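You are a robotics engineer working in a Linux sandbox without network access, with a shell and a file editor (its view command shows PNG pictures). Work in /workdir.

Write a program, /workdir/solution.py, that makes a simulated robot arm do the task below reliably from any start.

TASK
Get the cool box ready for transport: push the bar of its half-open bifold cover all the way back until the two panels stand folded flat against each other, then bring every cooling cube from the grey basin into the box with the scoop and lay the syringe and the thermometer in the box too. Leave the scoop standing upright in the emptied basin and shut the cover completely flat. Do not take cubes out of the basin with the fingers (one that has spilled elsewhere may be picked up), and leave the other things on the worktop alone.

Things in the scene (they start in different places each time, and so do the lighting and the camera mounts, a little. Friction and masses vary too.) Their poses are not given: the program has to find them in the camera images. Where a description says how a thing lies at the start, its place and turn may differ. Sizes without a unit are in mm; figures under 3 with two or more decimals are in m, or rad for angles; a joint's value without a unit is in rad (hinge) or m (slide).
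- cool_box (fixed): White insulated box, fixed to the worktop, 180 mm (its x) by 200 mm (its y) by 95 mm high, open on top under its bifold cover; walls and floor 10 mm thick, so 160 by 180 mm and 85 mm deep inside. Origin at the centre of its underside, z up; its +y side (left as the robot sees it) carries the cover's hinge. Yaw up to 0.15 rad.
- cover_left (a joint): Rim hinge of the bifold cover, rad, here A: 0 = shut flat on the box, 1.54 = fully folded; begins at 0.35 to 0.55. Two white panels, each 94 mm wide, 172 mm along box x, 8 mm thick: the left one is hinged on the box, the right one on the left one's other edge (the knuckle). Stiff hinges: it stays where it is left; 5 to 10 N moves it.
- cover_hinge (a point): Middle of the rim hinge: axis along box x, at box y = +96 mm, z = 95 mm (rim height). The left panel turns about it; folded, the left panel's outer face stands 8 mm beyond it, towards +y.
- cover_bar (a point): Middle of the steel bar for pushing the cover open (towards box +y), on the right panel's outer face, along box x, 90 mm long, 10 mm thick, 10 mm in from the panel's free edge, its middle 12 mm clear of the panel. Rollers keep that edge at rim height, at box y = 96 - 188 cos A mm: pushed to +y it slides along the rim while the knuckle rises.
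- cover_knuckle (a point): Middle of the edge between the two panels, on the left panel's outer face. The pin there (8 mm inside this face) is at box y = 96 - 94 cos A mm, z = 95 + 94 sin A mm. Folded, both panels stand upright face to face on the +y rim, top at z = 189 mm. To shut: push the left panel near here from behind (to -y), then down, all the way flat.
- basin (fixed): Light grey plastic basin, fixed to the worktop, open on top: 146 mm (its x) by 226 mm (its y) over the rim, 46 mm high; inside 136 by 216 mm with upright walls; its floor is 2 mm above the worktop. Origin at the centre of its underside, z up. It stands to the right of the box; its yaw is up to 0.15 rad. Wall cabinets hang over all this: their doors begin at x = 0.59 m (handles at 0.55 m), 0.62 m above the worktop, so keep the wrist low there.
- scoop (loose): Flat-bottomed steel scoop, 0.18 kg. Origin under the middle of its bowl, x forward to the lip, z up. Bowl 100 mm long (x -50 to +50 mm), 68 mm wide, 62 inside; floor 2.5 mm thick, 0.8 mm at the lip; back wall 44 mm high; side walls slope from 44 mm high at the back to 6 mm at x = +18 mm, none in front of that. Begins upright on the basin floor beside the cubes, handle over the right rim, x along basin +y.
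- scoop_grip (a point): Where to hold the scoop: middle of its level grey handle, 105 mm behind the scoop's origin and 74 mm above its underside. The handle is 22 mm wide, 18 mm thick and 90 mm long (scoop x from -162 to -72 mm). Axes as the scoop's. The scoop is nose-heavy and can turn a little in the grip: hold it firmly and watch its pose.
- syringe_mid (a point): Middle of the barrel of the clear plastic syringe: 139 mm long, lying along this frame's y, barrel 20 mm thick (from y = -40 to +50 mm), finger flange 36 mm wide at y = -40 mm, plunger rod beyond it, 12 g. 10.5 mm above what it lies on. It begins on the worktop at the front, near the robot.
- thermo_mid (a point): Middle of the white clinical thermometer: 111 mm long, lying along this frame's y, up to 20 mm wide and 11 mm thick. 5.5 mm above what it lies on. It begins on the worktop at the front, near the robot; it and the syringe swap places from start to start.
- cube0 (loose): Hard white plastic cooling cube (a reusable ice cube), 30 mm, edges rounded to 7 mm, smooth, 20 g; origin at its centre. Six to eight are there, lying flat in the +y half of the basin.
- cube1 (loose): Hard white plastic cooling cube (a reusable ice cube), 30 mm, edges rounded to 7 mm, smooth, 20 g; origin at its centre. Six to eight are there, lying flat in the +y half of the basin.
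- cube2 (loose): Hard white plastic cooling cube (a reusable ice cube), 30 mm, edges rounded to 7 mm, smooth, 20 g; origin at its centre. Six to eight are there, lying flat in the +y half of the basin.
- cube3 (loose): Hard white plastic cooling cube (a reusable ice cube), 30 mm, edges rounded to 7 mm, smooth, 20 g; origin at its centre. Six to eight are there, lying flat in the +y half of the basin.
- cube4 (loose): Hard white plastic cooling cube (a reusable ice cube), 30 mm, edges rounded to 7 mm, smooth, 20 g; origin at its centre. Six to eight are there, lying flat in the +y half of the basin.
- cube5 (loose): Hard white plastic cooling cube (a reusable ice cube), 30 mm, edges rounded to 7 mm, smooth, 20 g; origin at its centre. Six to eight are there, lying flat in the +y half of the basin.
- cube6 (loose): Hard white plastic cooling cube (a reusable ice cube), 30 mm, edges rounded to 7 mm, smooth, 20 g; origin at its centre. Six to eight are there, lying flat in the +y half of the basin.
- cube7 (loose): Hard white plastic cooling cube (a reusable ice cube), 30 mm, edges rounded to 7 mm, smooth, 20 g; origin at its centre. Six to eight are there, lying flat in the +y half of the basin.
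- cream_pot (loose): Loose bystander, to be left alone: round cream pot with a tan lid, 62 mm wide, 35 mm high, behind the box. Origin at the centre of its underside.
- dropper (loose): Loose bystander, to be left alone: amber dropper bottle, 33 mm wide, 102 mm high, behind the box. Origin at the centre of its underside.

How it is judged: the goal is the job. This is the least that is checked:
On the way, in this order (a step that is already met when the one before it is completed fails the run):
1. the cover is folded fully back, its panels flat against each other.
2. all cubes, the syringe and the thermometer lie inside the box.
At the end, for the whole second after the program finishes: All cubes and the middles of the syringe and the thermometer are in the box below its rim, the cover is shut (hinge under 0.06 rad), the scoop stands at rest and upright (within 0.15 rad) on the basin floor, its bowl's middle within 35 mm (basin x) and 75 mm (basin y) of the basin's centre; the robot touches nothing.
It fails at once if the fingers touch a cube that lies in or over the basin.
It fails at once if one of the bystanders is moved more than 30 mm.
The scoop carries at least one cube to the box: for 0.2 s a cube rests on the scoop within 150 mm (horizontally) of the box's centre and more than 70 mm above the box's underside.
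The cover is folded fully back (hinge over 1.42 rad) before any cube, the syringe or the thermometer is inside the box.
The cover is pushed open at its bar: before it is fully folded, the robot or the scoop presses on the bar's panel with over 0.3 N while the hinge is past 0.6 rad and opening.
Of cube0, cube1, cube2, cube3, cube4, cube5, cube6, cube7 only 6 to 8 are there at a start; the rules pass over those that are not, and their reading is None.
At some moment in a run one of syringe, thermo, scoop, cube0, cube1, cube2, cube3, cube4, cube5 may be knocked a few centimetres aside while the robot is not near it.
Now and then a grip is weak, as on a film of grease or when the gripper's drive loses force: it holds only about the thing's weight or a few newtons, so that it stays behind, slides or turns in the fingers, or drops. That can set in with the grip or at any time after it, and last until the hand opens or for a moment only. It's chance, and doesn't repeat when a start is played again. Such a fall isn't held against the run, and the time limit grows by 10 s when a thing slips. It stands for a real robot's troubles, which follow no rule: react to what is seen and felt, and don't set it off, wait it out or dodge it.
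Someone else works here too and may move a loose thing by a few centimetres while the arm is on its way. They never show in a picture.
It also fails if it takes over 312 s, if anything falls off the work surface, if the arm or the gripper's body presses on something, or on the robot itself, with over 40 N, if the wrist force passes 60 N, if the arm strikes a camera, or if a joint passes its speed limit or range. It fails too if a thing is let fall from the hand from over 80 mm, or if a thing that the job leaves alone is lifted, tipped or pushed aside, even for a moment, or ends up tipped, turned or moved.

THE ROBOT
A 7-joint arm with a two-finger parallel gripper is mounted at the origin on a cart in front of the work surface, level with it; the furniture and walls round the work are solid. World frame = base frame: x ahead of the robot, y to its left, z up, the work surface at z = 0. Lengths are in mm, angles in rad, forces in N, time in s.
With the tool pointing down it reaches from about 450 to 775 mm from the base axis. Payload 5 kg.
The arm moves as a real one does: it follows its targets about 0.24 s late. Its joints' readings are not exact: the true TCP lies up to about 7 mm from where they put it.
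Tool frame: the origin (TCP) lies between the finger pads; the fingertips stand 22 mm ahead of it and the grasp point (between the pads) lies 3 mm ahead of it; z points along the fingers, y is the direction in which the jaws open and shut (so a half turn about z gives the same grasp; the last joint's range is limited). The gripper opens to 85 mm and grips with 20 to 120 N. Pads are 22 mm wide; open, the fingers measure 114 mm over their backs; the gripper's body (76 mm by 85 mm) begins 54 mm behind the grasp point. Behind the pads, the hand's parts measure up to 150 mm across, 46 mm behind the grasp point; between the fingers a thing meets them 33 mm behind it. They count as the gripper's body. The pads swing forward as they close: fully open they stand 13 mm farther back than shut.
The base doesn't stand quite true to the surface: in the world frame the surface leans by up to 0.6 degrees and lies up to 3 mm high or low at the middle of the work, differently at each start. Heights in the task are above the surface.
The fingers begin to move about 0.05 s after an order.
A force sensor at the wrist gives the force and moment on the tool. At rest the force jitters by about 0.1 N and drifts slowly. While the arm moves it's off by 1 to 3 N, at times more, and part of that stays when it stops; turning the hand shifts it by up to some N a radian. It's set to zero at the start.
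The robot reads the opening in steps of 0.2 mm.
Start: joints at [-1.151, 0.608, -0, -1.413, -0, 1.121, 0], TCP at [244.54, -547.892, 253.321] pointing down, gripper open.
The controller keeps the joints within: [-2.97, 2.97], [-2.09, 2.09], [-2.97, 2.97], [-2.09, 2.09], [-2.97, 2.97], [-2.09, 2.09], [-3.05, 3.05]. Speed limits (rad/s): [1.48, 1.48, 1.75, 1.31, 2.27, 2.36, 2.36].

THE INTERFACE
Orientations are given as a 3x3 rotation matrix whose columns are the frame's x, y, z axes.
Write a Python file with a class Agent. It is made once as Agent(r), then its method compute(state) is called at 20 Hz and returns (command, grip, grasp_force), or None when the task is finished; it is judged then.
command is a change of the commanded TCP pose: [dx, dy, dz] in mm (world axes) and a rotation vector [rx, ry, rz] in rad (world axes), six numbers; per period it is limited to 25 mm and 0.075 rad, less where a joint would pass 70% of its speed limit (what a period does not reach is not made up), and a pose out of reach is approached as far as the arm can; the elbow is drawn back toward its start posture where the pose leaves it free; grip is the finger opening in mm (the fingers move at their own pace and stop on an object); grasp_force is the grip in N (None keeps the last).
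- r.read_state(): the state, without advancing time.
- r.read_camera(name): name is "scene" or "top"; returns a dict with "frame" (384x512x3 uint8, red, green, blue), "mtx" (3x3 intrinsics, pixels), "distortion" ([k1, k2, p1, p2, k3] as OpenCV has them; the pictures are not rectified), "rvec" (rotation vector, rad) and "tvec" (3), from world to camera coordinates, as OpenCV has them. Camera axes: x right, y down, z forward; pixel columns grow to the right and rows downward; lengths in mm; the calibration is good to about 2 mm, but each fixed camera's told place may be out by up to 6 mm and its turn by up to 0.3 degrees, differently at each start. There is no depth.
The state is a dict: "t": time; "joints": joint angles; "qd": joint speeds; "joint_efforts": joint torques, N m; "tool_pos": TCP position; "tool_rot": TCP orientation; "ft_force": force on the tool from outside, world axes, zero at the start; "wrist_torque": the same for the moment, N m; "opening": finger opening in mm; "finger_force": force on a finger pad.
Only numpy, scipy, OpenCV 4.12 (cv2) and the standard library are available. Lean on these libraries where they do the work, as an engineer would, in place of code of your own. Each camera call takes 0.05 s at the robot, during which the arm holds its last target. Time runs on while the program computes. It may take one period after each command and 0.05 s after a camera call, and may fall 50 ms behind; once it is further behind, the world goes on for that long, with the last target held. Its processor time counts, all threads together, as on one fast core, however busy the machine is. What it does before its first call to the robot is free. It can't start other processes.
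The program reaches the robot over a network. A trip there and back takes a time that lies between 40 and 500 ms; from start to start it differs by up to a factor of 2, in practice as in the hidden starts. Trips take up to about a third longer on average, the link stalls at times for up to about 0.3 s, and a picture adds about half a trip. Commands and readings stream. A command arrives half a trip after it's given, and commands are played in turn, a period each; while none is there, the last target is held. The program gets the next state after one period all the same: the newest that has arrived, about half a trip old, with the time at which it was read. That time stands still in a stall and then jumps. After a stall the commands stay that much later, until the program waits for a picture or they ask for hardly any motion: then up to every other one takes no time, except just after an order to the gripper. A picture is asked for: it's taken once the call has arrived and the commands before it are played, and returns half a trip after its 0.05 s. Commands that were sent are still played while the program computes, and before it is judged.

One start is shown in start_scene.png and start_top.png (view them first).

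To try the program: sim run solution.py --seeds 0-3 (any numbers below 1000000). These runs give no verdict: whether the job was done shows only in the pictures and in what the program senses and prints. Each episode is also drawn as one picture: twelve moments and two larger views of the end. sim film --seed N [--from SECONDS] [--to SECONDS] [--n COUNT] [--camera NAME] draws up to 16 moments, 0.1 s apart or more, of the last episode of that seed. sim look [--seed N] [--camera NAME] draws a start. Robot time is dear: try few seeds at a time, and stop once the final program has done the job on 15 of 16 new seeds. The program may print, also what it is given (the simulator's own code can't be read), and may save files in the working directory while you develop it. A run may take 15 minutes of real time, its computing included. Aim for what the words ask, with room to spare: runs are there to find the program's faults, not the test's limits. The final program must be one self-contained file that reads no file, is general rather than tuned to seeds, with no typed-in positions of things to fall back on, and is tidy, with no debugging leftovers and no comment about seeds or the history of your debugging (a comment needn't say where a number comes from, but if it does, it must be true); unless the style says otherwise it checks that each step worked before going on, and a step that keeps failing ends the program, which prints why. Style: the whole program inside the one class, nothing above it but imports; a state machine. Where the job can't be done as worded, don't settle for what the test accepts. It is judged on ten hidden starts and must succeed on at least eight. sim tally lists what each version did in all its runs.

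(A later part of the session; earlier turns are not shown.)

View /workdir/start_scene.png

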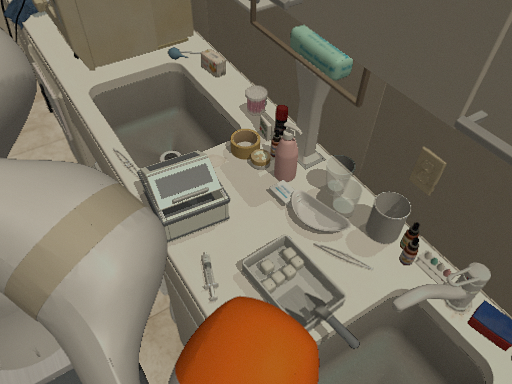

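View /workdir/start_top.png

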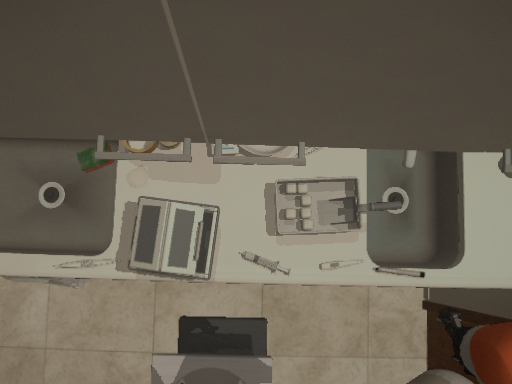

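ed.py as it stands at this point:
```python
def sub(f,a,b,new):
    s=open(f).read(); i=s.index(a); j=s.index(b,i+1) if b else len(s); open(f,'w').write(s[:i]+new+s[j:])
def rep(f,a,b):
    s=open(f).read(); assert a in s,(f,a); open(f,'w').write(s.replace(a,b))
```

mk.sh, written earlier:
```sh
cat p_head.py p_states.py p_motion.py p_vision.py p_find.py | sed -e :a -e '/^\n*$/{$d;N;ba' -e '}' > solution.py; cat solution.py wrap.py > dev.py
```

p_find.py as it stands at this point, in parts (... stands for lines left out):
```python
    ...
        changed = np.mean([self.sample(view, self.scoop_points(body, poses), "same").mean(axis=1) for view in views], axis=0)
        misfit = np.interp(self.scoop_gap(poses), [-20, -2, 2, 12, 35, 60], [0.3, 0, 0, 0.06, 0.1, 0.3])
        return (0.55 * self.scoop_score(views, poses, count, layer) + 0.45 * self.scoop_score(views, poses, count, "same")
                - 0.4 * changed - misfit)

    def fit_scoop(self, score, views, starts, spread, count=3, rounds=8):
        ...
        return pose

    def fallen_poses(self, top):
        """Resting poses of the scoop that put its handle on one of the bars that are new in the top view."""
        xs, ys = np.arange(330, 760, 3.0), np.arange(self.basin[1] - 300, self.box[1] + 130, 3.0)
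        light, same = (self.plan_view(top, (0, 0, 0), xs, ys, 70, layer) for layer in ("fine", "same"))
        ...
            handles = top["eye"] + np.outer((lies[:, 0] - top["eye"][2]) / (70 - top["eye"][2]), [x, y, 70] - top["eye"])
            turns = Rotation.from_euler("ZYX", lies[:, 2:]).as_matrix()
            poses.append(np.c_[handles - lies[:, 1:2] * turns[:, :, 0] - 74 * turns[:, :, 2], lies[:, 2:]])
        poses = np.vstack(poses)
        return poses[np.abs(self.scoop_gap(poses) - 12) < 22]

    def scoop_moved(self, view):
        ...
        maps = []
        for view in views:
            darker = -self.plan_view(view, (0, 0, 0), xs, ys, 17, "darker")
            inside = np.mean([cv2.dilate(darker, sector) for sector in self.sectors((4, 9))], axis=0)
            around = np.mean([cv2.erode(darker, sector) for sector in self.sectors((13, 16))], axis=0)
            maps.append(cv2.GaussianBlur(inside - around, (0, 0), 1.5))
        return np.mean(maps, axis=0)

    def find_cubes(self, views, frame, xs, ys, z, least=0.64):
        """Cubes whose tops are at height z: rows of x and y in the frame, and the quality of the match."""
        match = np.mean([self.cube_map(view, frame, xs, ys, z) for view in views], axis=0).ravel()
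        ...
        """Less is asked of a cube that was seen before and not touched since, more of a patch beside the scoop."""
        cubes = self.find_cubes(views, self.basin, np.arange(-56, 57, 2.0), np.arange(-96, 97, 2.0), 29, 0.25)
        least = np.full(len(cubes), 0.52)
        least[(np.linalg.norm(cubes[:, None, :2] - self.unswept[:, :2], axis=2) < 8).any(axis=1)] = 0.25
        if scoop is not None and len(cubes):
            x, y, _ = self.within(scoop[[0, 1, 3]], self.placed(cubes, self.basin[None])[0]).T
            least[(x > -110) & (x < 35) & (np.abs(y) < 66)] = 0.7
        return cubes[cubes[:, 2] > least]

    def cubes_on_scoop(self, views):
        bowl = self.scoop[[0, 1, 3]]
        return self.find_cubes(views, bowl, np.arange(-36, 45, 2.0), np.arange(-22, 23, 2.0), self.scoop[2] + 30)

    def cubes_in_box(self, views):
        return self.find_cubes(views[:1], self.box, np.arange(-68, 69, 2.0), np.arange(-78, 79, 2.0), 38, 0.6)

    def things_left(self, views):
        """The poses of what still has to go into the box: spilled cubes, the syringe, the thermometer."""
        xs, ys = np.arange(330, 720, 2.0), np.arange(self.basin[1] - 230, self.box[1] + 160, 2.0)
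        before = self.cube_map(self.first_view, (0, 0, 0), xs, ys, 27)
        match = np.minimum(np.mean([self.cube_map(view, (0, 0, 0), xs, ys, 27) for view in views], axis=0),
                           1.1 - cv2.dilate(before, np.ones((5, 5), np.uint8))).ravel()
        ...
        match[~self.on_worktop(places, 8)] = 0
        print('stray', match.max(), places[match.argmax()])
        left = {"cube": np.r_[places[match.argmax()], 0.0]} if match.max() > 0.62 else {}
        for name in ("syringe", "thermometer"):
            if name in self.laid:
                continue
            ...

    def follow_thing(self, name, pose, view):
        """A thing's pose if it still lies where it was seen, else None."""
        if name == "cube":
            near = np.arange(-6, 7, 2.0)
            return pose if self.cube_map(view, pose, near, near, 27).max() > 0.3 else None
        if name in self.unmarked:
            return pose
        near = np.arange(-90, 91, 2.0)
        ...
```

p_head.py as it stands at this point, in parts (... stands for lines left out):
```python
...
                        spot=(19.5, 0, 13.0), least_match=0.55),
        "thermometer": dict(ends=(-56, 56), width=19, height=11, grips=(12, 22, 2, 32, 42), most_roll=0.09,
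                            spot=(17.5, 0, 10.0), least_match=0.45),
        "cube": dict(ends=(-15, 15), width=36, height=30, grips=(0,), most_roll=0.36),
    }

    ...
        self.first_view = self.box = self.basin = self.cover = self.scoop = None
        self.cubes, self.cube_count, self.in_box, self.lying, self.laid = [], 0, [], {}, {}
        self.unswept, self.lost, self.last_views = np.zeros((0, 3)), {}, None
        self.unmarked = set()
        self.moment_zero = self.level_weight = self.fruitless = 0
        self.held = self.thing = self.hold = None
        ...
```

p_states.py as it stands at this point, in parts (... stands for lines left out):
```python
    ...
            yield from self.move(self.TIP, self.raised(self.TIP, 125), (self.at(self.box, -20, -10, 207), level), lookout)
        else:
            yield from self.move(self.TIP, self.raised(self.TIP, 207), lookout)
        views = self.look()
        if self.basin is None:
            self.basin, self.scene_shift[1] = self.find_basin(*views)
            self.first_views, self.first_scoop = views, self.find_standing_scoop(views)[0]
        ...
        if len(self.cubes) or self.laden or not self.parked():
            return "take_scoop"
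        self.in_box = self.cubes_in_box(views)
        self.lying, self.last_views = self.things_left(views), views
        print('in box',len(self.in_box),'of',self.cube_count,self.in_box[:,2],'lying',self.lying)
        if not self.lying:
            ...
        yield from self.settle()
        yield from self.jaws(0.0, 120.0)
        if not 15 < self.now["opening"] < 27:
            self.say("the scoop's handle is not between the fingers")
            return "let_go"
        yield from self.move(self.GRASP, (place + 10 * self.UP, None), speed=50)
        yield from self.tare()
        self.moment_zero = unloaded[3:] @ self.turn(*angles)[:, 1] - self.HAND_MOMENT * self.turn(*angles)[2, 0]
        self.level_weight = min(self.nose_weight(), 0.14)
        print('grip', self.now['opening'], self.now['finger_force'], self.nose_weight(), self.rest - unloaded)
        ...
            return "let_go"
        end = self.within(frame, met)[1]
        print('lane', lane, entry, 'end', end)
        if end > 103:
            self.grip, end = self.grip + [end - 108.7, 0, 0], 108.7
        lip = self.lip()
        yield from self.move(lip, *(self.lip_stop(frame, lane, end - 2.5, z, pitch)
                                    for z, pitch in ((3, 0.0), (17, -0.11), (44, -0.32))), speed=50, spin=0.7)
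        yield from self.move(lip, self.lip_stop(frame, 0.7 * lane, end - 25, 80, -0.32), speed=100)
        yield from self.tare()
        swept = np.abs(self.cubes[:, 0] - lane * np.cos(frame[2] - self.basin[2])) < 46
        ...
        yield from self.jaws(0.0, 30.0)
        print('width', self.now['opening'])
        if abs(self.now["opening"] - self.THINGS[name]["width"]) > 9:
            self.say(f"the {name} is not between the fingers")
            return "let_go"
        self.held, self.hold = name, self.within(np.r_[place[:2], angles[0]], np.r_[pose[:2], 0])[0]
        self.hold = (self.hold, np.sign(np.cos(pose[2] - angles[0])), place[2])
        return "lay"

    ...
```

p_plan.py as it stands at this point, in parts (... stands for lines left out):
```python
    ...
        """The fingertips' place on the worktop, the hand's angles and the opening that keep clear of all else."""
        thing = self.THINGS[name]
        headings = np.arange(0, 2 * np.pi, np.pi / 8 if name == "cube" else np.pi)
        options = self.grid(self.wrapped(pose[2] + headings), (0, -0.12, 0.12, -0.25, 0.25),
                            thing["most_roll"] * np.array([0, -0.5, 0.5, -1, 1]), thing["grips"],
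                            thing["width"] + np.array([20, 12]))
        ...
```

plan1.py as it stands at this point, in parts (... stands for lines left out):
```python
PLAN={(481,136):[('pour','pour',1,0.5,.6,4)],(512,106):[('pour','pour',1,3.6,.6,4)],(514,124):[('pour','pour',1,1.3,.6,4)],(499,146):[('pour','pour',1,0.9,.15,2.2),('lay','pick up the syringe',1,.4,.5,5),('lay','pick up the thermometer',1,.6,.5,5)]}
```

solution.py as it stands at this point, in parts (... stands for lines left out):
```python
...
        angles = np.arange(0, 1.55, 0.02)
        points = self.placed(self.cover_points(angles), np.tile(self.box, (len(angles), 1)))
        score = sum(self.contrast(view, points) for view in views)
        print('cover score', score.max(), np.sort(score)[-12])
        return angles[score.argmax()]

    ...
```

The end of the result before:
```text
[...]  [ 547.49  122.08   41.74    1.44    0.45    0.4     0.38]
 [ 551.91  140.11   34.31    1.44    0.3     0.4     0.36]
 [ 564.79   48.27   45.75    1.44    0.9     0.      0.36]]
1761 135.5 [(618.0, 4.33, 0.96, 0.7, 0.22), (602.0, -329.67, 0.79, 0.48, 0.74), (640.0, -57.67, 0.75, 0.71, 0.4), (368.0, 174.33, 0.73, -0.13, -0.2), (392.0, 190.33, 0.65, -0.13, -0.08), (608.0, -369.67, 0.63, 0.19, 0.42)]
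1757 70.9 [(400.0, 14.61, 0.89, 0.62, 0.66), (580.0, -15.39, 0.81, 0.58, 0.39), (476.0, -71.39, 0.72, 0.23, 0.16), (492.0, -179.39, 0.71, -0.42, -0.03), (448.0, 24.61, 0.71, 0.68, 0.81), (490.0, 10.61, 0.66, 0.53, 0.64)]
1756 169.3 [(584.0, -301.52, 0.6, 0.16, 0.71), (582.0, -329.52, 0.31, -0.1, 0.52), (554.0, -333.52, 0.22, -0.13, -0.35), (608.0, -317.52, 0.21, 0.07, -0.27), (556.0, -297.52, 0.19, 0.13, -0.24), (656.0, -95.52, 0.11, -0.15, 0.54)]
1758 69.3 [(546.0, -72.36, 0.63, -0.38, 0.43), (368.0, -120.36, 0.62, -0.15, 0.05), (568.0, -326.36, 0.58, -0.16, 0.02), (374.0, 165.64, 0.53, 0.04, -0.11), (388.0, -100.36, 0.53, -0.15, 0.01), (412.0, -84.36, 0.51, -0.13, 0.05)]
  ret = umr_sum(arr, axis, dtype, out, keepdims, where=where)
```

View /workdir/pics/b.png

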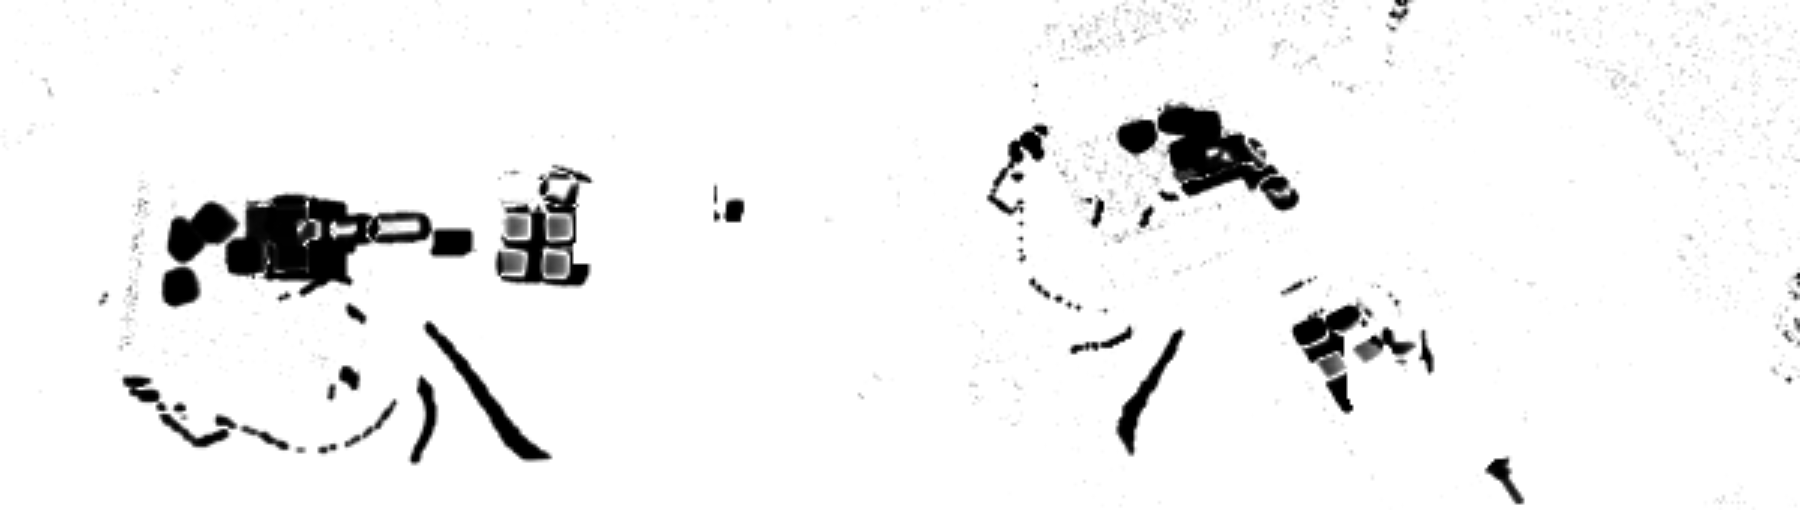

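```bash
cd /workdir; export OMP_NUM_THREADS=1; python3 - <<'E'
from ed import *
rep('p_find.py','''                - 0.4 * changed - misfit)''','''                - 0.4 * changed - misfit - 0.15 * np.abs(poses[:, 5]) - 0.2 * np.maximum(poses[:, 4] - 0.5, 0))''')
rep('p_find.py','''        poses = np.vstack(poses)
        return poses[np.abs(self.scoop_gap(poses) - 12) < 22]''','''        boxed = self.grid(np.arange(-45, 46, 7.5), np.arange(-64, 33, 8.0), np.arange(15, 70, 10.0),
                          np.arange(-0.24, 0.25, 0.12) + self.box[2] + np.pi / 2, np.arange(0.05, 0.8, 0.13), [0])
        boxed[:, :3] = self.placed(boxed[:, :3], self.box[None])[0]
        poses = np.vstack(poses + [boxed])
        return poses[np.abs(self.scoop_gap(poses) - 8) < 16]''')
rep('p_find.py','"""Resting poses of the scoop that put its handle on one of the bars that are new in the top view."""','"""Resting poses of the scoop with its bowl in the box, or its handle on a bar that is new in the top view."""')
rep('p_find.py',"cv2.dilate(darker, sector)","cv2.dilate(darker, sector, borderValue=0)")
rep('p_find.py',"cv2.erode(darker, sector)","cv2.erode(darker, sector, borderValue=1)")
sub('p_find.py','        before = self.cube_map(self.first_view','        for name in ("syringe"','''        left = self.spilled_cube(views, xs, ys)
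''')
rep('p_find.py','''    def things_left''','''    def spilled_cube(self, views, xs, ys):
        """The clearest cube on the worktop, if any; less is asked while some are missing in the box."""
        shaped = np.mean([cv2.dilate(self.cube_map(view, (0, 0, 0), xs, ys, 27), np.ones((5, 5), np.uint8))
                          for view in views], axis=0)
        spilled = self.spill_map(views, xs, ys)
        match = np.minimum(spilled - 0.15, shaped).ravel()
        places = self.grid(xs, ys, [0])
        x, y, _ = self.within(self.scoop[[0, 1, 3]], places).T
        match[~self.on_worktop(places, 10) | ((x > -200) & (x < 0) & (np.abs(y) < 50))] = 0
        for blank in self.blanks:
            match[np.linalg.norm(places[:, :2] - blank[:2], axis=1) < 20] = 0
        print('stray', match.max(), places[match.argmax()])
        if match.max() < (0.36 if self.cubes_boxed < self.cube_count else 0.55):
            return {}
        near = np.linalg.norm(places - places[match.argmax()], axis=1) < 9
        return {"cube": np.average(places[near], axis=0, weights=np.exp(10 * spilled.ravel()[near]))}

    def things_left''')
rep('p_find.py','''        if name == "cube":
            near = np.arange(-6, 7, 2.0)
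            return pose if self.cube_map(view, pose, near, near, 27).max() > 0.3 else None
        if name in self.unmarked:''','''        if name in self.unmarked:''')
rep('p_find.py',"38, 0.6)","38, 0.68)")
rep('p_find.py',"29, 0.25)","29, 0.33)")
rep('p_find.py',"any(axis=1)] = 0.25","any(axis=1)] = 0.33")
rep('p_find.py',"< 66)] = 0.7","< 66)] = 0.76")
rep('p_find.py',"self.scoop[2] + 30)","self.scoop[2] + 30, 0.7)")
rep('p_find.py',"z, least=0.64)","z, least)")
rep('p_head.py',"self.unmarked = set()",'self.unmarked, self.blanks, self.cubes_boxed = {"cube"}, [], 0\n        self.first_views = self.first_scoop = None')
rep('p_head.py','grips=(0,), most_roll=0.36','grips=(0,), most_roll=0.3')
rep('p_states.py','''        self.lying, self.last''','''        if not self.laid:
            self.cubes_boxed = max(self.cubes_boxed, len(self.in_box))
        self.lying, self.last''')
rep('p_states.py','''        views = self.look()
        if self.basin is None:''','''        yield from self.wait(0.3)
        views = self.look()
        if self.basin is None:''')
rep('p_states.py','''is not between the fingers")
            return "let_go"
        self.held, self.hold''','''is not between the fingers")
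            if name == "cube" and self.now["opening"] < 5:
                self.blanks.append(pose)
            return "let_go"
        self.held, self.hold''')
rep('p_states.py',"if end > 103:","if end > 92:")
rep('p_states.py','''        yield from self.move(lip, *(self.lip_stop(frame, lane, end - 2.5, z, pitch)
                                    for z, pitch in ((3, 0.0), (17, -0.11), (44, -0.32))), speed=50, spin=0.7)
''','''        yield from self.move(lip, *(self.lip_stop(frame, lane, end - 2.5, z, pitch)
                                    for z, pitch in ((8, 0.04), (23, -0.09), (48, -0.3))), speed=50, spin=0.8)
''')
rep('p_plan.py',"(0, -0.12, 0.12, -0.25, 0.25),","pitches,")
rep('p_plan.py',"        options = self.grid(self.wrapped(pose[2]","        pitches = np.array([0, -1, 1, -2, 2]) * (0.22 if name == \"cube\" else 0.12)\n        options = self.grid(self.wrapped(pose[2]")
E
sh mk.sh; python3 t8.py 1758:69.3 1758:95 1756:64.5
cat > plan1.py <<'E'
PLAN={(481,136):[('lay','pick up the syringe',1,.5,.5,5),('lay','pick up the thermometer',1,.9,.5,5)],(512,106):[('pour','pour',1,3.6,.6,4)],(514,124):[('pour','pour',2,4.8,.6,4)],(499,146):[('pour','pour',1,0.9,.15,2.2)]}
E
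cat dev.py hook.py plan1.py > test.py; sim run test.py --seeds 1-4 > r3.txt; grep -v "cover score" r3.txt | cut -c1-200
```

```text
1758:69.3
scoop quality 0.40840643644332886
fallen [552.66  90.92  19.82   1.56   0.13   0.  ] 0.5910770951918083 [-0.03] [1.87]
[552.66  90.92  19.82   1.56   0.13   0.  ] 9.6
scoop grasp [-138.   74.    0.   60.] 18.695404567478874
[1.56 0.13 0.  ]
1758:95
scoop quality 0.4077182412147522
fallen [552.47  90.83  19.54   1.56   0.13   0.  ] 0.5903592445866724 [-0.03] [1.82]
[552.47  90.83  19.54   1.56   0.13   0.  ] 9.3
scoop grasp [-138.   74.    0.   60.] 18.695370423348592
[1.56 0.13 0.  ]
1756:64.5
scoop quality 0.33106690645217896
fallen [ 547.67 -102.02   24.41    1.54   -0.37    0.05] 0.8409561530246458 [0.29] [2.66]
[ 547.67 -102.02   24.41    1.54   -0.37    0.05] 9.8
scoop grasp [-95.   74.   -0.4  44. ] 8.314802449305773
[1.56 0.03 0.05]
seed 1: ran (208.67 s, 3.18 s of it while the program computed)
  peaks (forces smoothed over 0.04 s; joint_speed as a share of its limit): {'wrist_N': 29.92, 'joint_speed': 0.49}; upsets: ['cube1 knocked at 39.8 s']
  printed:
    log 224186_1970
       0.0 s  survey
       0.5 s  feel_box
      11.8 s  open_cover
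      19.9 s  feel_inside
    bias [ 6.81 -8.84  3.36] box [481.47 136.39   0.13]
      27.6 s  assess
    basin [ 572.49 -173.71    0.01    0.58   -1.42] [0.68, 0.68, 0.68, 0.4]
    cover 1.54 scoop [  0.53 -48.81   2.  ] [1.63 0.   0.  ] cubes [[50.0, 72.0, 0.97], [50.0, 34.0, 0.96], [18.0, 74.0, 0.93], [-50.0, 36.0, 0.92], [-14.0, 72.0, 0.92], [-48.0, 72.0, 0.92], [-14.0, 3
      29.9 s  take_scoop
    scoop grasp [-95.  74.   0.  80.] 17.644326371061794
    follow [0.55 0.44 0.   0.   0.   0.  ] 0.5243974328041077 0.5232539176940918
    grip 20.244000000000003 117.30422973632812 0.13124282441079055 [ 0.41  0.11 -1.79 -0.13 -0.01 -0.  ]
      39.1 s  load
    balance 0.005
    side 1.5808587725688241
    floor 0.5012989083104458 sag -0.011761590875005492
    lane -30.0 4.0 end 111.27197965003514
    balance 0.108
      59.5 s  pour
      66.2 s  review_basin
    cubes [[52.0, 70.0, 0.97], [22.0, 80.0, 0.97], [50.0, 34.0, 0.96]]
    balance -0.013
      67.0 s  load
    balance 0.01
    floor 6.828585610026693 sag 0.042349994762469534
    lane 32.5 4.0 end 108.32393552313475
    balance 0.083
      84.1 s  pour
      91.0 s  review_basin
    cubes []
    balance -0.011
      91.8 s  park_scoop
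    balance 0.0
    floor 3.7705992425043178 sag 0.059001116317212735
      98.8 s  let_go
      99.5 s  assess
    scoop quality 0.680923342704773
    cover 1.54 scoop [  1.96 -18.6    2.  ] [1.59 0.   0.  ] cubes [] False
    stray 0.0 [370.   218.29   0.  ]
    [0.86, 0.44, 0.46, 0.43, 0.36] syringe [408.34 -84.75   1.78] 0.8583444356918335
    [0.69, 0.39, 0.41, 0.35, 0.29] thermometer [ 391.15 -265.77    1.54] 0.6917291879653931
    in box 7 of 7 [0.99 0.99 0.99 0.97 0.97 0.94 0.92] lying {'syringe': array([408.34, -84.75,   1.78]), 'thermometer': array([ 391.15, -265.77,    1.54])}
     103.2 s  pick
    room 24.214756015425436
    [0.84, 0.45, 0.49, 0.42, 0.34] follow [-0.63 -0.77  0.01] 0.8438361883163452 0.83067554
    room 24.214756015425436
    pick syringe [408.34 -84.75   1.78] [407.51 -80.84   2.79] [1.78 0.   0.09] [407.36 -80.83   1.09]
    width 18.075
     117.7 s  lay
    placing room 9.83759730489463 -6.694498113168553
    HOOK 118.225 ('lay', 'pick up the syringe', 1, 0.5, 0.5, 5)
     119.0 s  the syringe slipped out during lay
     119.0 s  recover
     119.7 s  let_go
     120.3 s  assess
    scoop quality 0.6809220314025879
    cover 1.54 scoop [  1.88 -18.11   2.  ] [1.59 0.   0.  ] cubes [] False
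    stray 0.20713389 [ 426.   -139.71    0.  ]
    [0.87, 0.44, 0.45, 0.44, 0.37] syringe [411.7  -81.96   1.73] 0.869325578212738
    [0.69, 0.38, 0.35, 0.36, 0.33] thermometer [ 391.07 -265.71    1.54] 0.6914064884185791
    in box 7 of 7 [0.99 0.99 0.99 0.97 0.97 0.94 0.92] lying {'syringe': array([411.7 , -81.96,   1.73]), 'thermometer': array([ 391.07, -265.71,    1.54])}
     122.7 s  pick
    room 23.924406587956838
    [0.84, 0.57, 0.44, 0.47, 0.37] follow [-0.77 -1.16  0.01] 0.8418939113616943 0.82763815
    room 23.924406587956838
    pick syringe [411.7  -81.96   1.73] [411.06 -78.01   2.79] [1.73 0.   0.09] [410.93 -78.01   1.1 ]
    width 18.075
     137.1 s  lay
    placing room 9.83759730489463 -6.694498113168553
    lay [ 6.   -6.   39.79] [2.5  0.   0.09] True [488.1  131.21  43.33] 18.075
     148.3 s  assess
    scoop quality 0.6835267543792725
    cover 1.54 scoop [  1.94 -18.55   2.  ] [1.59 0.   0.  ] cubes [] False
    stray 0.0 [370.   218.29   0.  ]
    [0.7, 0.35, 0.35, 0.29, 0.32] thermometer [ 391.11 -265.71    1.54] 0.6962430477142334
    in box 7 of 7 [0.99 0.99 0.97 0.97 0.97 0.92 0.71] lying {'thermometer': array([ 391.11, -265.71,    1.54])}
     150.5 s  pick
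    room 46.175107867425965
    [0.77, 0.23, 0.23, 0.24, 0.22] follow [0.03 0.72 0.  ] 0.767232358455658 0.76202536
    room 46.175107867425965
    pick thermometer [ 391.11 -265.71    1.54] [ 391.53 -253.72   -0.  ] [1.54 0.   0.  ] [ 391.48 -253.73   -0.36]
    width 17.593
     163.3 s  lay
    placing room 18.726303308761658 -10.0
    HOOK 164.225 ('lay', 'pick up the thermometer', 1, 0.9, 0.5, 5)
     165.0 s  the thermometer slipped out during lay
     165.0 s  recover
     165.7 s  let_go
     166.4 s  assess
    scoop quality 0.6824390292167664
    cover 1.54 scoop [  1.93 -18.12   2.  ] [1.59 0.   0.  ] cubes [] False
    stray 0.36572206 [ 412.   -161.71    0.  ]
    [0.7, 0.37, 0.36, 0.33, 0.32] thermometer [ 408.33 -195.39    1.39] 0.7014442682266235
    in box 8 of 7 [0.99 0.99 0.97 0.97 0.97 0.92 0.71 0.68] lying {'thermometer': array([ 408.33, -195.39,    1.39])}
     168.8 s  pick
    room 27.94474358750817
    [0.76, 0.25, 0.23, 0.25, 0.2] follow [ 0.15  0.42 -0.  ] 0.7574941515922546 0.75630856
    room 27.94474358750817
    pick thermometer [ 408.33 -195.39    1.39] [ 410.48 -183.58   -0.  ] [1.39 0.   0.  ] [ 410.46 -183.6    -0.7 ]
    width 17.593
     181.4 s  lay
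    placing room 18.72633356865915 -10.0
    lay [ 0. -0. 37.] [1.52 0.   0.  ] True [481.41 136.33  42.07] 17.593
     192.9 s  assess
    scoop quality 0.681942343711853
    cover 1.54 scoop [  1.98 -18.45   2.  ] [1.59 0.   0.  ] cubes [] False
    stray 0.0 [370.   218.29   0.  ]
    in box 10 of 7 [0.99 0.99 0.98 0.97 0.96 0.92 0.88 0.78 0.76 0.69] lying {}
     195.0 s  shut_cover
    shut [477.52 166.77 103.09]
     204.7 s  assess
    scoop quality 0.6825575232505798
    cover 0.02 scoop [  2.01 -18.7    2.  ] [1.59 0.   0.  ] cubes [] False
     206.8 s  the box is packed and shut
seed 2: ran (189.01 s, 15.18 s of it while the program computed)
  peaks (forces smoothed over 0.04 s; joint_speed as a share of its limit): {'wrist_N': 24.43, 'joint_speed': 0.49}; upsets: ['syringe was moved 19 mm at 2.8 s', 'cube4 knocked at 47.8 s']
  printed:
    log 224185_1968
       0.0 s  survey
       0.6 s  feel_box
      13.1 s  open_cover
      21.4 s  feel_inside
    bias [-2.22 -4.47  3.12] box [512.31 105.78  -0.12]
      28.4 s  assess
    basin [ 568.8  -202.39   -0.07   -1.5    -1.42] [0.71, 0.43, 0.71, 0.35]
    cover 1.54 scoop [  1.73 -51.04   2.  ] [1.45 0.   0.  ] cubes [[50.0, 78.0, 0.99], [18.0, 76.0, 0.98], [-16.0, 34.0, 0.98], [-18.0, 70.0, 0.98], [-50.0, 74.0, 0.98], [-50.0, 36.0, 0.97], [16.0, 3
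      30.6 s  take_scoop
    scoop grasp [-95.  74.   0.  80.] 19.233322738875046
    follow [ 1.35 -6.05  0.   -0.01  0.    0.  ] 0.6875463128089905 0.6862029433250427
    grip 21.448999999999998 28.2851904630661 -0.23732483801441137 [ 0.3   1.13 -2.11  0.23 -0.04  0.03]
      39.9 s  the scoop is not held firmly
      40.5 s  let_go
      41.1 s  assess
    scoop quality 0.6726489067077637
    cover 1.54 scoop [  3.93 -56.23   2.  ] [1.44 0.   0.  ] cubes [[50.0, 78.0, 0.99], [18.0, 76.0, 0.98], [-16.0, 34.0, 0.98], [-18.0, 70.0, 0.98], [-50.0, 74.0, 0.98], [-50.0, 36.0, 0.97], [16.0, 3
      44.9 s  take_scoop
    scoop grasp [-95.  74.   0.  80.] 23.934478675785016
    follow [ 0.82 15.3   0.    0.    0.    0.  ] 0.7088772058486938 0.6944127678871155
    grip 20.003 117.01552748680115 0.14870541849044144 [-0.02  0.04 -2.23 -0.15  0.01 -0.  ]
      53.8 s  load
    balance 0.009
    side 2.283798953281771
    floor 3.6320837456354127 sag 0.019445754158333915
    lane -32.5 4.0 end 103.20844160118882
    balance 0.136
      72.8 s  pour
    HOOK 76.4167 ('pour', 'pour', 1, 3.6, 0.6, 4)
      77.3 s  the scoop slipped out during pour
      77.3 s  recover
      78.0 s  let_go
      78.6 s  assess
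    scoop quality 0.41075968742370605
    fallen [547.09 101.17  36.08   1.58  -0.03  -0.03] 0.5942378191274859 [-0.04] [3.34]
    cover 1.54 scoop [-42.59 301.34  36.08] [ 1.58 -0.03 -0.03] cubes [[18.0, 76.0, 0.99], [50.0, 78.0, 0.99], [22.0, 36.0, 0.95]] False
      81.1 s  take_scoop
    scoop grasp [-128.   74.    0.   80.] 9.378647356430037
    follow [43.55 -0.15  0.   -0.25  0.    0.  ] 0.39383694529533386 0.3685832917690277
    grip 20.244000000000003 117.04508185386658 0.24660850992130262 [ 0.37  0.11 -2.11 -0.26  0.01 -0.  ]
      91.3 s  load
    balance 0.021
      95.4 s  the hand bumped into something during load
      95.4 s  recover
      96.1 s  set_down
     102.2 s  let_go
     102.8 s  assess
    scoop quality 0.5692472457885742
    fallen [ 560.86 -241.68   24.93    1.3     0.49   -0.01] 0.786557769213061 [0.68] [-1.05]
    cover 1.54 scoop [ -5.2  -39.75  24.93] [ 1.3   0.49 -0.01] cubes [[50.0, 78.0, 0.99], [18.0, 76.0, 0.98], [20.0, 40.0, 0.82]] False
     106.3 s  take_scoop
    scoop grasp [-95.   74.    0.4  60. ] 68.55814272764817
    follow [-0.03  2.44  0.   -0.08 -0.   -0.  ] 0.5971043109893799 0.5772626996040344
     118.0 s  the scoop's handle is not between the fingers
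     118.0 s  let_go
     118.7 s  assess
    scoop quality 0.5696324110031128
    fallen [ 564.14 -224.18   19.61    1.32    0.31    0.03] 0.8011931686116781 [0.68] [1.53]
    cover 1.54 scoop [ -3.14 -22.06  19.61] [1.32 0.31 0.03] cubes [[50.0, 78.0, 0.99], [18.0, 76.0, 0.98], [20.0, 40.0, 0.83]] False
     122.0 s  take_scoop
    scoop grasp [-95.   74.    0.2  60. ] 52.04909305294659
    follow [ 0.35 -3.42  0.   -0.02  0.    0.  ] 0.5847699642181396 0.5840111970901489
     133.9 s  the scoop's handle is not between the fingers
     133.9 s  let_go
     134.6 s  assess
    scoop quality 0.5698625445365906
    fallen [ 560.97 -241.96   24.76    1.3     0.49   -0.02] 0.7893196043568655 [0.68] [-1.44]
    cover 1.54 scoop [ -5.08 -40.02  24.76] [ 1.3   0.49 -0.02] cubes [[50.0, 78.0, 0.99], [18.0, 76.0, 0.98], [20.0, 40.0, 0.82]] False
     138.0 s  take_scoop
    scoop grasp [-95.   74.    0.4  60. ] 68.46477217468941
    follow [-0.09  2.73  0.   -0.07 -0.    0.  ] 0.5978882312774658 0.5940675139427185
     149.9 s  the scoop's handle is not between the fingers
     149.9 s  let_go
     150.6 s  assess
    scoop quality 0.5710270404815674
    fallen [ 563.9  -224.37   20.18    1.31    0.31    0.03] 0.8001211373485182 [0.68] [1.81]
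    cover 1.54 scoop [ -3.37 -22.26  20.18] [1.31 0.31 0.03] cubes [[50.0, 78.0, 0.99], [18.0, 76.0, 0.98], [20.0, 40.0, 0.83]] False
     153.9 s  take_scoop
    scoop grasp [-95.   74.    0.2  60. ] 52.51062259738529
    follow [ 0.14 -3.93  0.   -0.02  0.    0.  ] 0.5854173898696899 0.5812822580337524
     165.3 s  the scoop's handle is not between the fingers
     165.3 s  let_go
     165.9 s  assess
    scoop quality 0.5666894316673279
    fallen [ 563.67 -225.61   21.61    1.28    0.43    0.01] 0.7987107419838557 [0.67] [-1.4]
    cover 1.54 scoop [ -3.51 -23.52  21.61] [1.28 0.43 0.01] cubes [[50.0, 78.0, 0.99], [18.0, 76.0, 0.98], [20.0, 40.0, 0.83]] False
     169.3 s  take_scoop
    scoop grasp [-95.   74.    0.4  60. ] 62.49191047885236
    follow [-0.4  -1.56  0.   -0.03  0.   -0.  ] 0.6050167679786682 0.6032640933990479
     181.2 s  the scoop's handle is not between the fingers
     181.2 s  let_go
     181.8 s  assess
    scoop quality 0.5707571506500244
    fallen [ 563.87 -224.79   20.05    1.3     0.32    0.05] 0.7955165923042855 [0.68] [0.76]
    cover 1.54 scoop [ -3.37 -22.68  20.05] [1.3  0.32 0.05] cubes [[50.0, 78.0, 0.99], [18.0, 76.0, 0.98], [20.0, 40.0, 0.82]] False
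     185.1 s  take_scoop
     185.1 s  giving up in take_scoop: 8 tries to take the scoop were not enough
seed 3: ran (220.74 s, 5.75 s of it while the program computed)
  peaks (forces smoothed over 0.04 s; joint_speed as a share of its limit): {'wrist_N': 28.23, 'joint_speed': 0.55}; upsets: ['syringe was moved 25 mm at 1.7 s', 'cube5 knocked at 29.9 s']
  printed:
    log 224185_1967
       0.0 s  survey
       0.6 s  feel_box
      15.3 s  open_cover
      23.7 s  feel_inside
    bias [3.45 2.92 1.  ] box [514.16 124.12   0.03]
      31.6 s  assess
    basin [ 584.28 -203.7     0.07   -0.41    1.94] [0.64, 0.64, 0.26, 0.63]
    cover 1.54 scoop [-13.66 -48.76   2.  ] [1.63 0.   0.  ] cubes [[50.0, 76.0, 0.96], [-22.0, 90.0, 0.93], [-52.0, 72.0, 0.92], [18.0, 70.0, 0.88], [16.0, 36.0, 0.85], [-52.0, 32.0, 0.84]] False
      33.9 s  take_scoop
    scoop grasp [-95.  74.   0.  80.] 19.14617488932268
    follow [-19.98 -19.27   0.    -0.05   0.     0.  ] 0.3600700795650482 0.2823467254638672
    grip 20.244000000000003 116.62075336324051 0.11604038587146029 [ 0.29  0.17 -1.91 -0.11 -0.02  0.  ]
      43.3 s  load
    balance 0.018
    side -1.6920815176818422
    floor 1.5637173822630643 sag -0.0013371977420470506
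    lane 27.5 4.0 end 109.63252702238546
    balance 0.081
      64.6 s  pour
      71.4 s  review_basin
    cubes [[-54.0, 72.0, 0.91], [-26.0, 90.0, 0.88], [-52.0, 32.0, 0.84]]
    balance 0.003
      72.3 s  load
    balance 0.02
    floor 4.505587554690749 sag 0.027367071879038217
    lane -32.5 4.0 end 109.66193642001554
    balance 0.076
      91.0 s  pour
    HOOK 95.7917 ('pour', 'pour', 2, 4.8, 0.6, 4)
      96.8 s  the scoop slipped out during pour
      96.8 s  recover
      97.3 s  let_go
      98.0 s  assess
    scoop quality 0.27093982696533203
    fallen [475.93 118.75  54.74   1.71  -0.26  -0.02] 0.8526962986716484 [-0.07] [2.09]
    cover 1.54 scoop [-84.82 329.42  54.74] [ 1.71 -0.26 -0.02] cubes [] False
     100.9 s  take_scoop
    scoop grasp [-115.    74.    -0.2   60. ] 15.618988403919332
    follow [-2.86  6.22  0.    0.04 -0.   -0.  ] 0.4523278474807739 0.4369297921657562
    grip 21.930999999999997 5.264765694737434 -0.038298389973206816 [-0.07  0.06 -0.6   0.01  0.    0.01]
     112.8 s  set_down
     113.6 s  the scoop slipped out during set_down
     113.6 s  recover
     114.3 s  let_go
     115.1 s  assess
    scoop quality 0.2703841030597687
    fallen [474.71 115.5   50.     1.72  -0.19  -0.02] 0.7963368283666328 [-0.07] [3.63]
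    cover 1.54 scoop [-86.27 326.27  50.  ] [ 1.72 -0.19 -0.02] cubes [] False
     117.3 s  take_scoop
    scoop grasp [-115.    74.    -0.2   60. ] 15.719311403010991
    follow [-13.97  37.81   0.     0.07  -0.     0.  ] 0.3184742331504822 0.3349229097366333
    grip 20.003 117.22747664898634 0.174163554845755 [ 0.31  0.27 -1.91 -0.17 -0.02  0.  ]
     128.7 s  set_down
     140.6 s  let_go
     141.2 s  assess
    scoop quality 0.6613269448280334
    cover 1.54 scoop [4.1  3.55 2.  ] [1.69 0.   0.  ] cubes [] False
    stray 0.33268276 [402.  204.3   0. ]
    [0.89, 0.42, 0.44, 0.39, 0.42] syringe [ 423.54 -208.44    1.63] 0.8895488381385803
    [0.7, 0.41, 0.39, 0.38, 0.34] thermometer [430.35 -78.64   1.71] 0.6987109184265137
    in box 6 of 6 [0.99 0.99 0.97 0.93 0.79 0.74] lying {'syringe': array([ 423.54, -208.44,    1.63]), 'thermometer': array([430.35, -78.64,   1.71])}
     145.1 s  pick
    room 28.59102997390322
    [0.55, 0.46, 0.51, 0.42, 0.53] follow [ -8.97 -24.79   3.1 ] 0.5522051453590393 0.518831
    room 28.59102997390322
    pick syringe [ 423.54 -208.44    1.63] [ 423.31 -204.45   -0.  ] [1.63 0.   0.  ] [ 423.25 -204.47   -3.57]
    width 18.075
     161.9 s  lay
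    placing room 9.094341203426893 0.8376437653351267
    lay [  6. -24.  13.] [3.97 0.   0.  ] False None 18.075
     175.4 s  assess
    scoop quality 0.6604137420654297
    cover 1.54 scoop [4.12 3.53 2.  ] [1.69 0.   0.  ] cubes [] False
    stray 0.01010412 [ 654.  -327.7    0. ]
    [0.7, 0.42, 0.38, 0.4, 0.39] thermometer [430.44 -78.75   1.72] 0.7011585235595703
    in box 6 of 6 [0.99 0.99 0.97 0.93 0.78 0.74] lying {'thermometer': array([430.44, -78.75,   1.72])}
     178.0 s  pick
    room 18.555748586540886
    [0.66, 0.24, 0.23, 0.26, 0.2] follow [0.11 1.08 0.  ] 0.6622082591056824 0.6620753
    room 18.555748586540886
    pick thermometer [430.44 -78.75   1.72] [428.71 -66.87  -0.  ] [1.72 0.   0.  ] [428.63 -66.89  -3.2 ]
    width 17.111
     192.2 s  lay
    placing room 19.88218496621763 -10.0
    lay [ 0. -0. 37.] [1.61 0.   0.  ] True None 17.111
     204.2 s  assess
    scoop quality 0.662350594997406
    cover 1.54 scoop [4.11 3.6  2.  ] [1.69 0.   0.  ] cubes [] False
    stray 0.3424344 [406.  208.3   0. ]
    in box 8 of 6 [0.99 0.99 0.97 0.93 0.81 0.79 0.75 0.74] lying {}
     206.3 s  shut_cover
    shut [513.28 154.74 102.73]
     216.6 s  assess
    scoop quality 0.6614103317260742
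    cover 0.02 scoop [4.11 3.71 2.  ] [1.69 0.   0.  ] cubes [] False
     218.7 s  the box is packed and shut
seed 4: stopped at 174.81 s: the force at the wrist passed 60 N (174.81 s, 4.38 s of it while the program computed)
  peaks (forces smoothed over 0.04 s; joint_speed as a share of its limit): {'wrist_N': 60.07, 'joint_speed': 0.66}
  printed:
    log 224185_1971
       0.0 s  survey
       0.7 s  feel_box
      13.3 s  open_cover
      21.8 s  feel_inside
    bias [ 7.25 -3.26  6.22] box [499.46 146.13  -0.13]
      30.9 s  assess
    basin [ 576.55 -187.36    0.11    2.99   -1.54] [0.72, 0.37, 0.72, 0.73]
    cover 1.54 scoop [ 17.48 -48.1    2.  ] [1.71 0.   0.  ] cubes [[52.0, 74.0, 0.93], [-16.0, 74.0, 0.93], [-50.0, 40.0, 0.92], [-50.0, 74.0, 0.91], [-14.0, 40.0, 0.89], [18.0, 72.0, 0.87]] False
      33.2 s  take_scoop
    scoop grasp [-95.  74.   0.  80.] 17.63178491331567
    follow [-0.49  4.82  0.    0.01  0.    0.  ] 0.4863240122795105 0.4853723347187042
    grip 20.244000000000003 117.27746844291687 0.14614913986610686 [ 0.58  0.17 -2.1  -0.14 -0.04 -0.  ]
      43.1 s  load
    balance 0.001
    side 2.441323515028163
    floor 0.4229725738969705 sag -0.012530124670875883
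    lane -32.5 4.0 end 111.59000897502129
    balance 0.127
      65.8 s  pour
    HOOK 66.75 ('pour', 'pour', 1, 0.9, 0.15, 2.2)
      67.2 s  the scoop slipped out during pour
      67.2 s  recover
      68.0 s  let_go
      68.7 s  assess
    scoop quality 0.26613396406173706
    fallen [514.   -26.     2.44   1.58  -0.     0.01] 0.8467172937610491 [-0.08] [2.12]
    level [514.43 -25.32   1.     1.59   0.     0.  ] 0.8439474105834961
    cover 1.54 scoop [-43.88 167.9    1.  ] [1.59 0.   0.  ] cubes [[54.0, 72.0, 0.93], [20.0, 76.0, 0.92]] False
      71.1 s  take_scoop
    scoop grasp [-95.  74.   0.  80.] 28.516054592533948
    follow [ 1.09 -8.5   0.   -0.    0.    0.  ] 0.35496997833251953 0.3660506308078766
    grip 20.003 117.35835313796997 0.18473546456319523 [ 0.15  0.29 -2.52 -0.18 -0.01  0.02]
      82.6 s  load
    balance -0.033
    floor 7.300738252800215 sag 0.05783235215683373
    lane 32.5 4.0 end 110.81588620610782
    balance 0.081
     102.8 s  pour
     109.9 s  review_basin
    cubes []
    resync 3.6140356404952914 0.004102703139381368
    balance -0.029
     112.5 s  park_scoop
    balance -0.017
    floor 3.8202313192497 sag 0.07489813566097352
     120.3 s  let_go
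     120.9 s  assess
    scoop quality 0.7129430770874023
    cover 1.54 scoop [  2.4  -18.95   2.  ] [1.69 0.   0.  ] cubes [] False
    stray 0.6476455 [574.     2.64   0.  ]
    [0.85, 0.41, 0.45, 0.43, 0.46] syringe [ 371.63 -283.33    1.45] 0.8498095273971558
    [0.63, 0.41, 0.35, 0.42, 0.23] thermometer [ 414.41 -100.55    1.8 ] 0.6331138014793396
    in box 2 of 6 [0.99 0.74] lying {'cube': array([573.63,   2.68,   0.  ]), 'syringe': array([ 371.63, -283.33,    1.45]), 'thermometer': array([ 414.41, -100.55,    1.8 ])}
     124.7 s  pick
    room 12.226022266623346
    room 12.226022266623346
    pick cube [573.63   2.68   0.  ] [573.63   2.68   2.4 ] [ 1.96 -0.22  0.  ] None
    width 32.053
     142.6 s  lay
    placing room 15.566069888064533 6.0
    lay [-12.    6.   15.4] [ 2.04 -0.22  0.  ] False None 32.053
     154.4 s  assess
    scoop quality 0.7153271436691284
    cover 1.54 scoop [  2.42 -19.14   2.  ] [1.69 0.   0.  ] cubes [] False
    stray 0.64248717 [ 466.   -127.36    0.  ]
    [0.85, 0.46, 0.43, 0.45, 0.35] syringe [ 371.59 -283.23    1.45] 0.850313127040863
    [0.63, 0.34, 0.4, 0.35, 0.23] thermometer [ 414.44 -100.46    1.8 ] 0.6346938610076904
    in box 3 of 6 [0.99 0.98 0.73] lying {'cube': array([ 465.32, -128.19,    0.  ]), 'syringe': array([ 371.59, -283.23,    1.45]), 'thermometer': array([ 414.44, -100.46,    1.8 ])}
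     156.6 s  pick
    room 10.890353297354338
    room 10.890353297354338
    pick cube [ 465.32 -128.19    0.  ] [ 465.32 -128.19   -0.  ] [3.14 0.   0.  ] None
seed 1 drawn, picture: /workdir/pics/film_28_1.png
seed 2 drawn, picture: /workdir/pics/film_28_2.png
seed 3 drawn, picture: /workdir/pics/film_28_3.png
seed 4 drawn, picture: /workdir/pics/film_28_4.png
4 run
```

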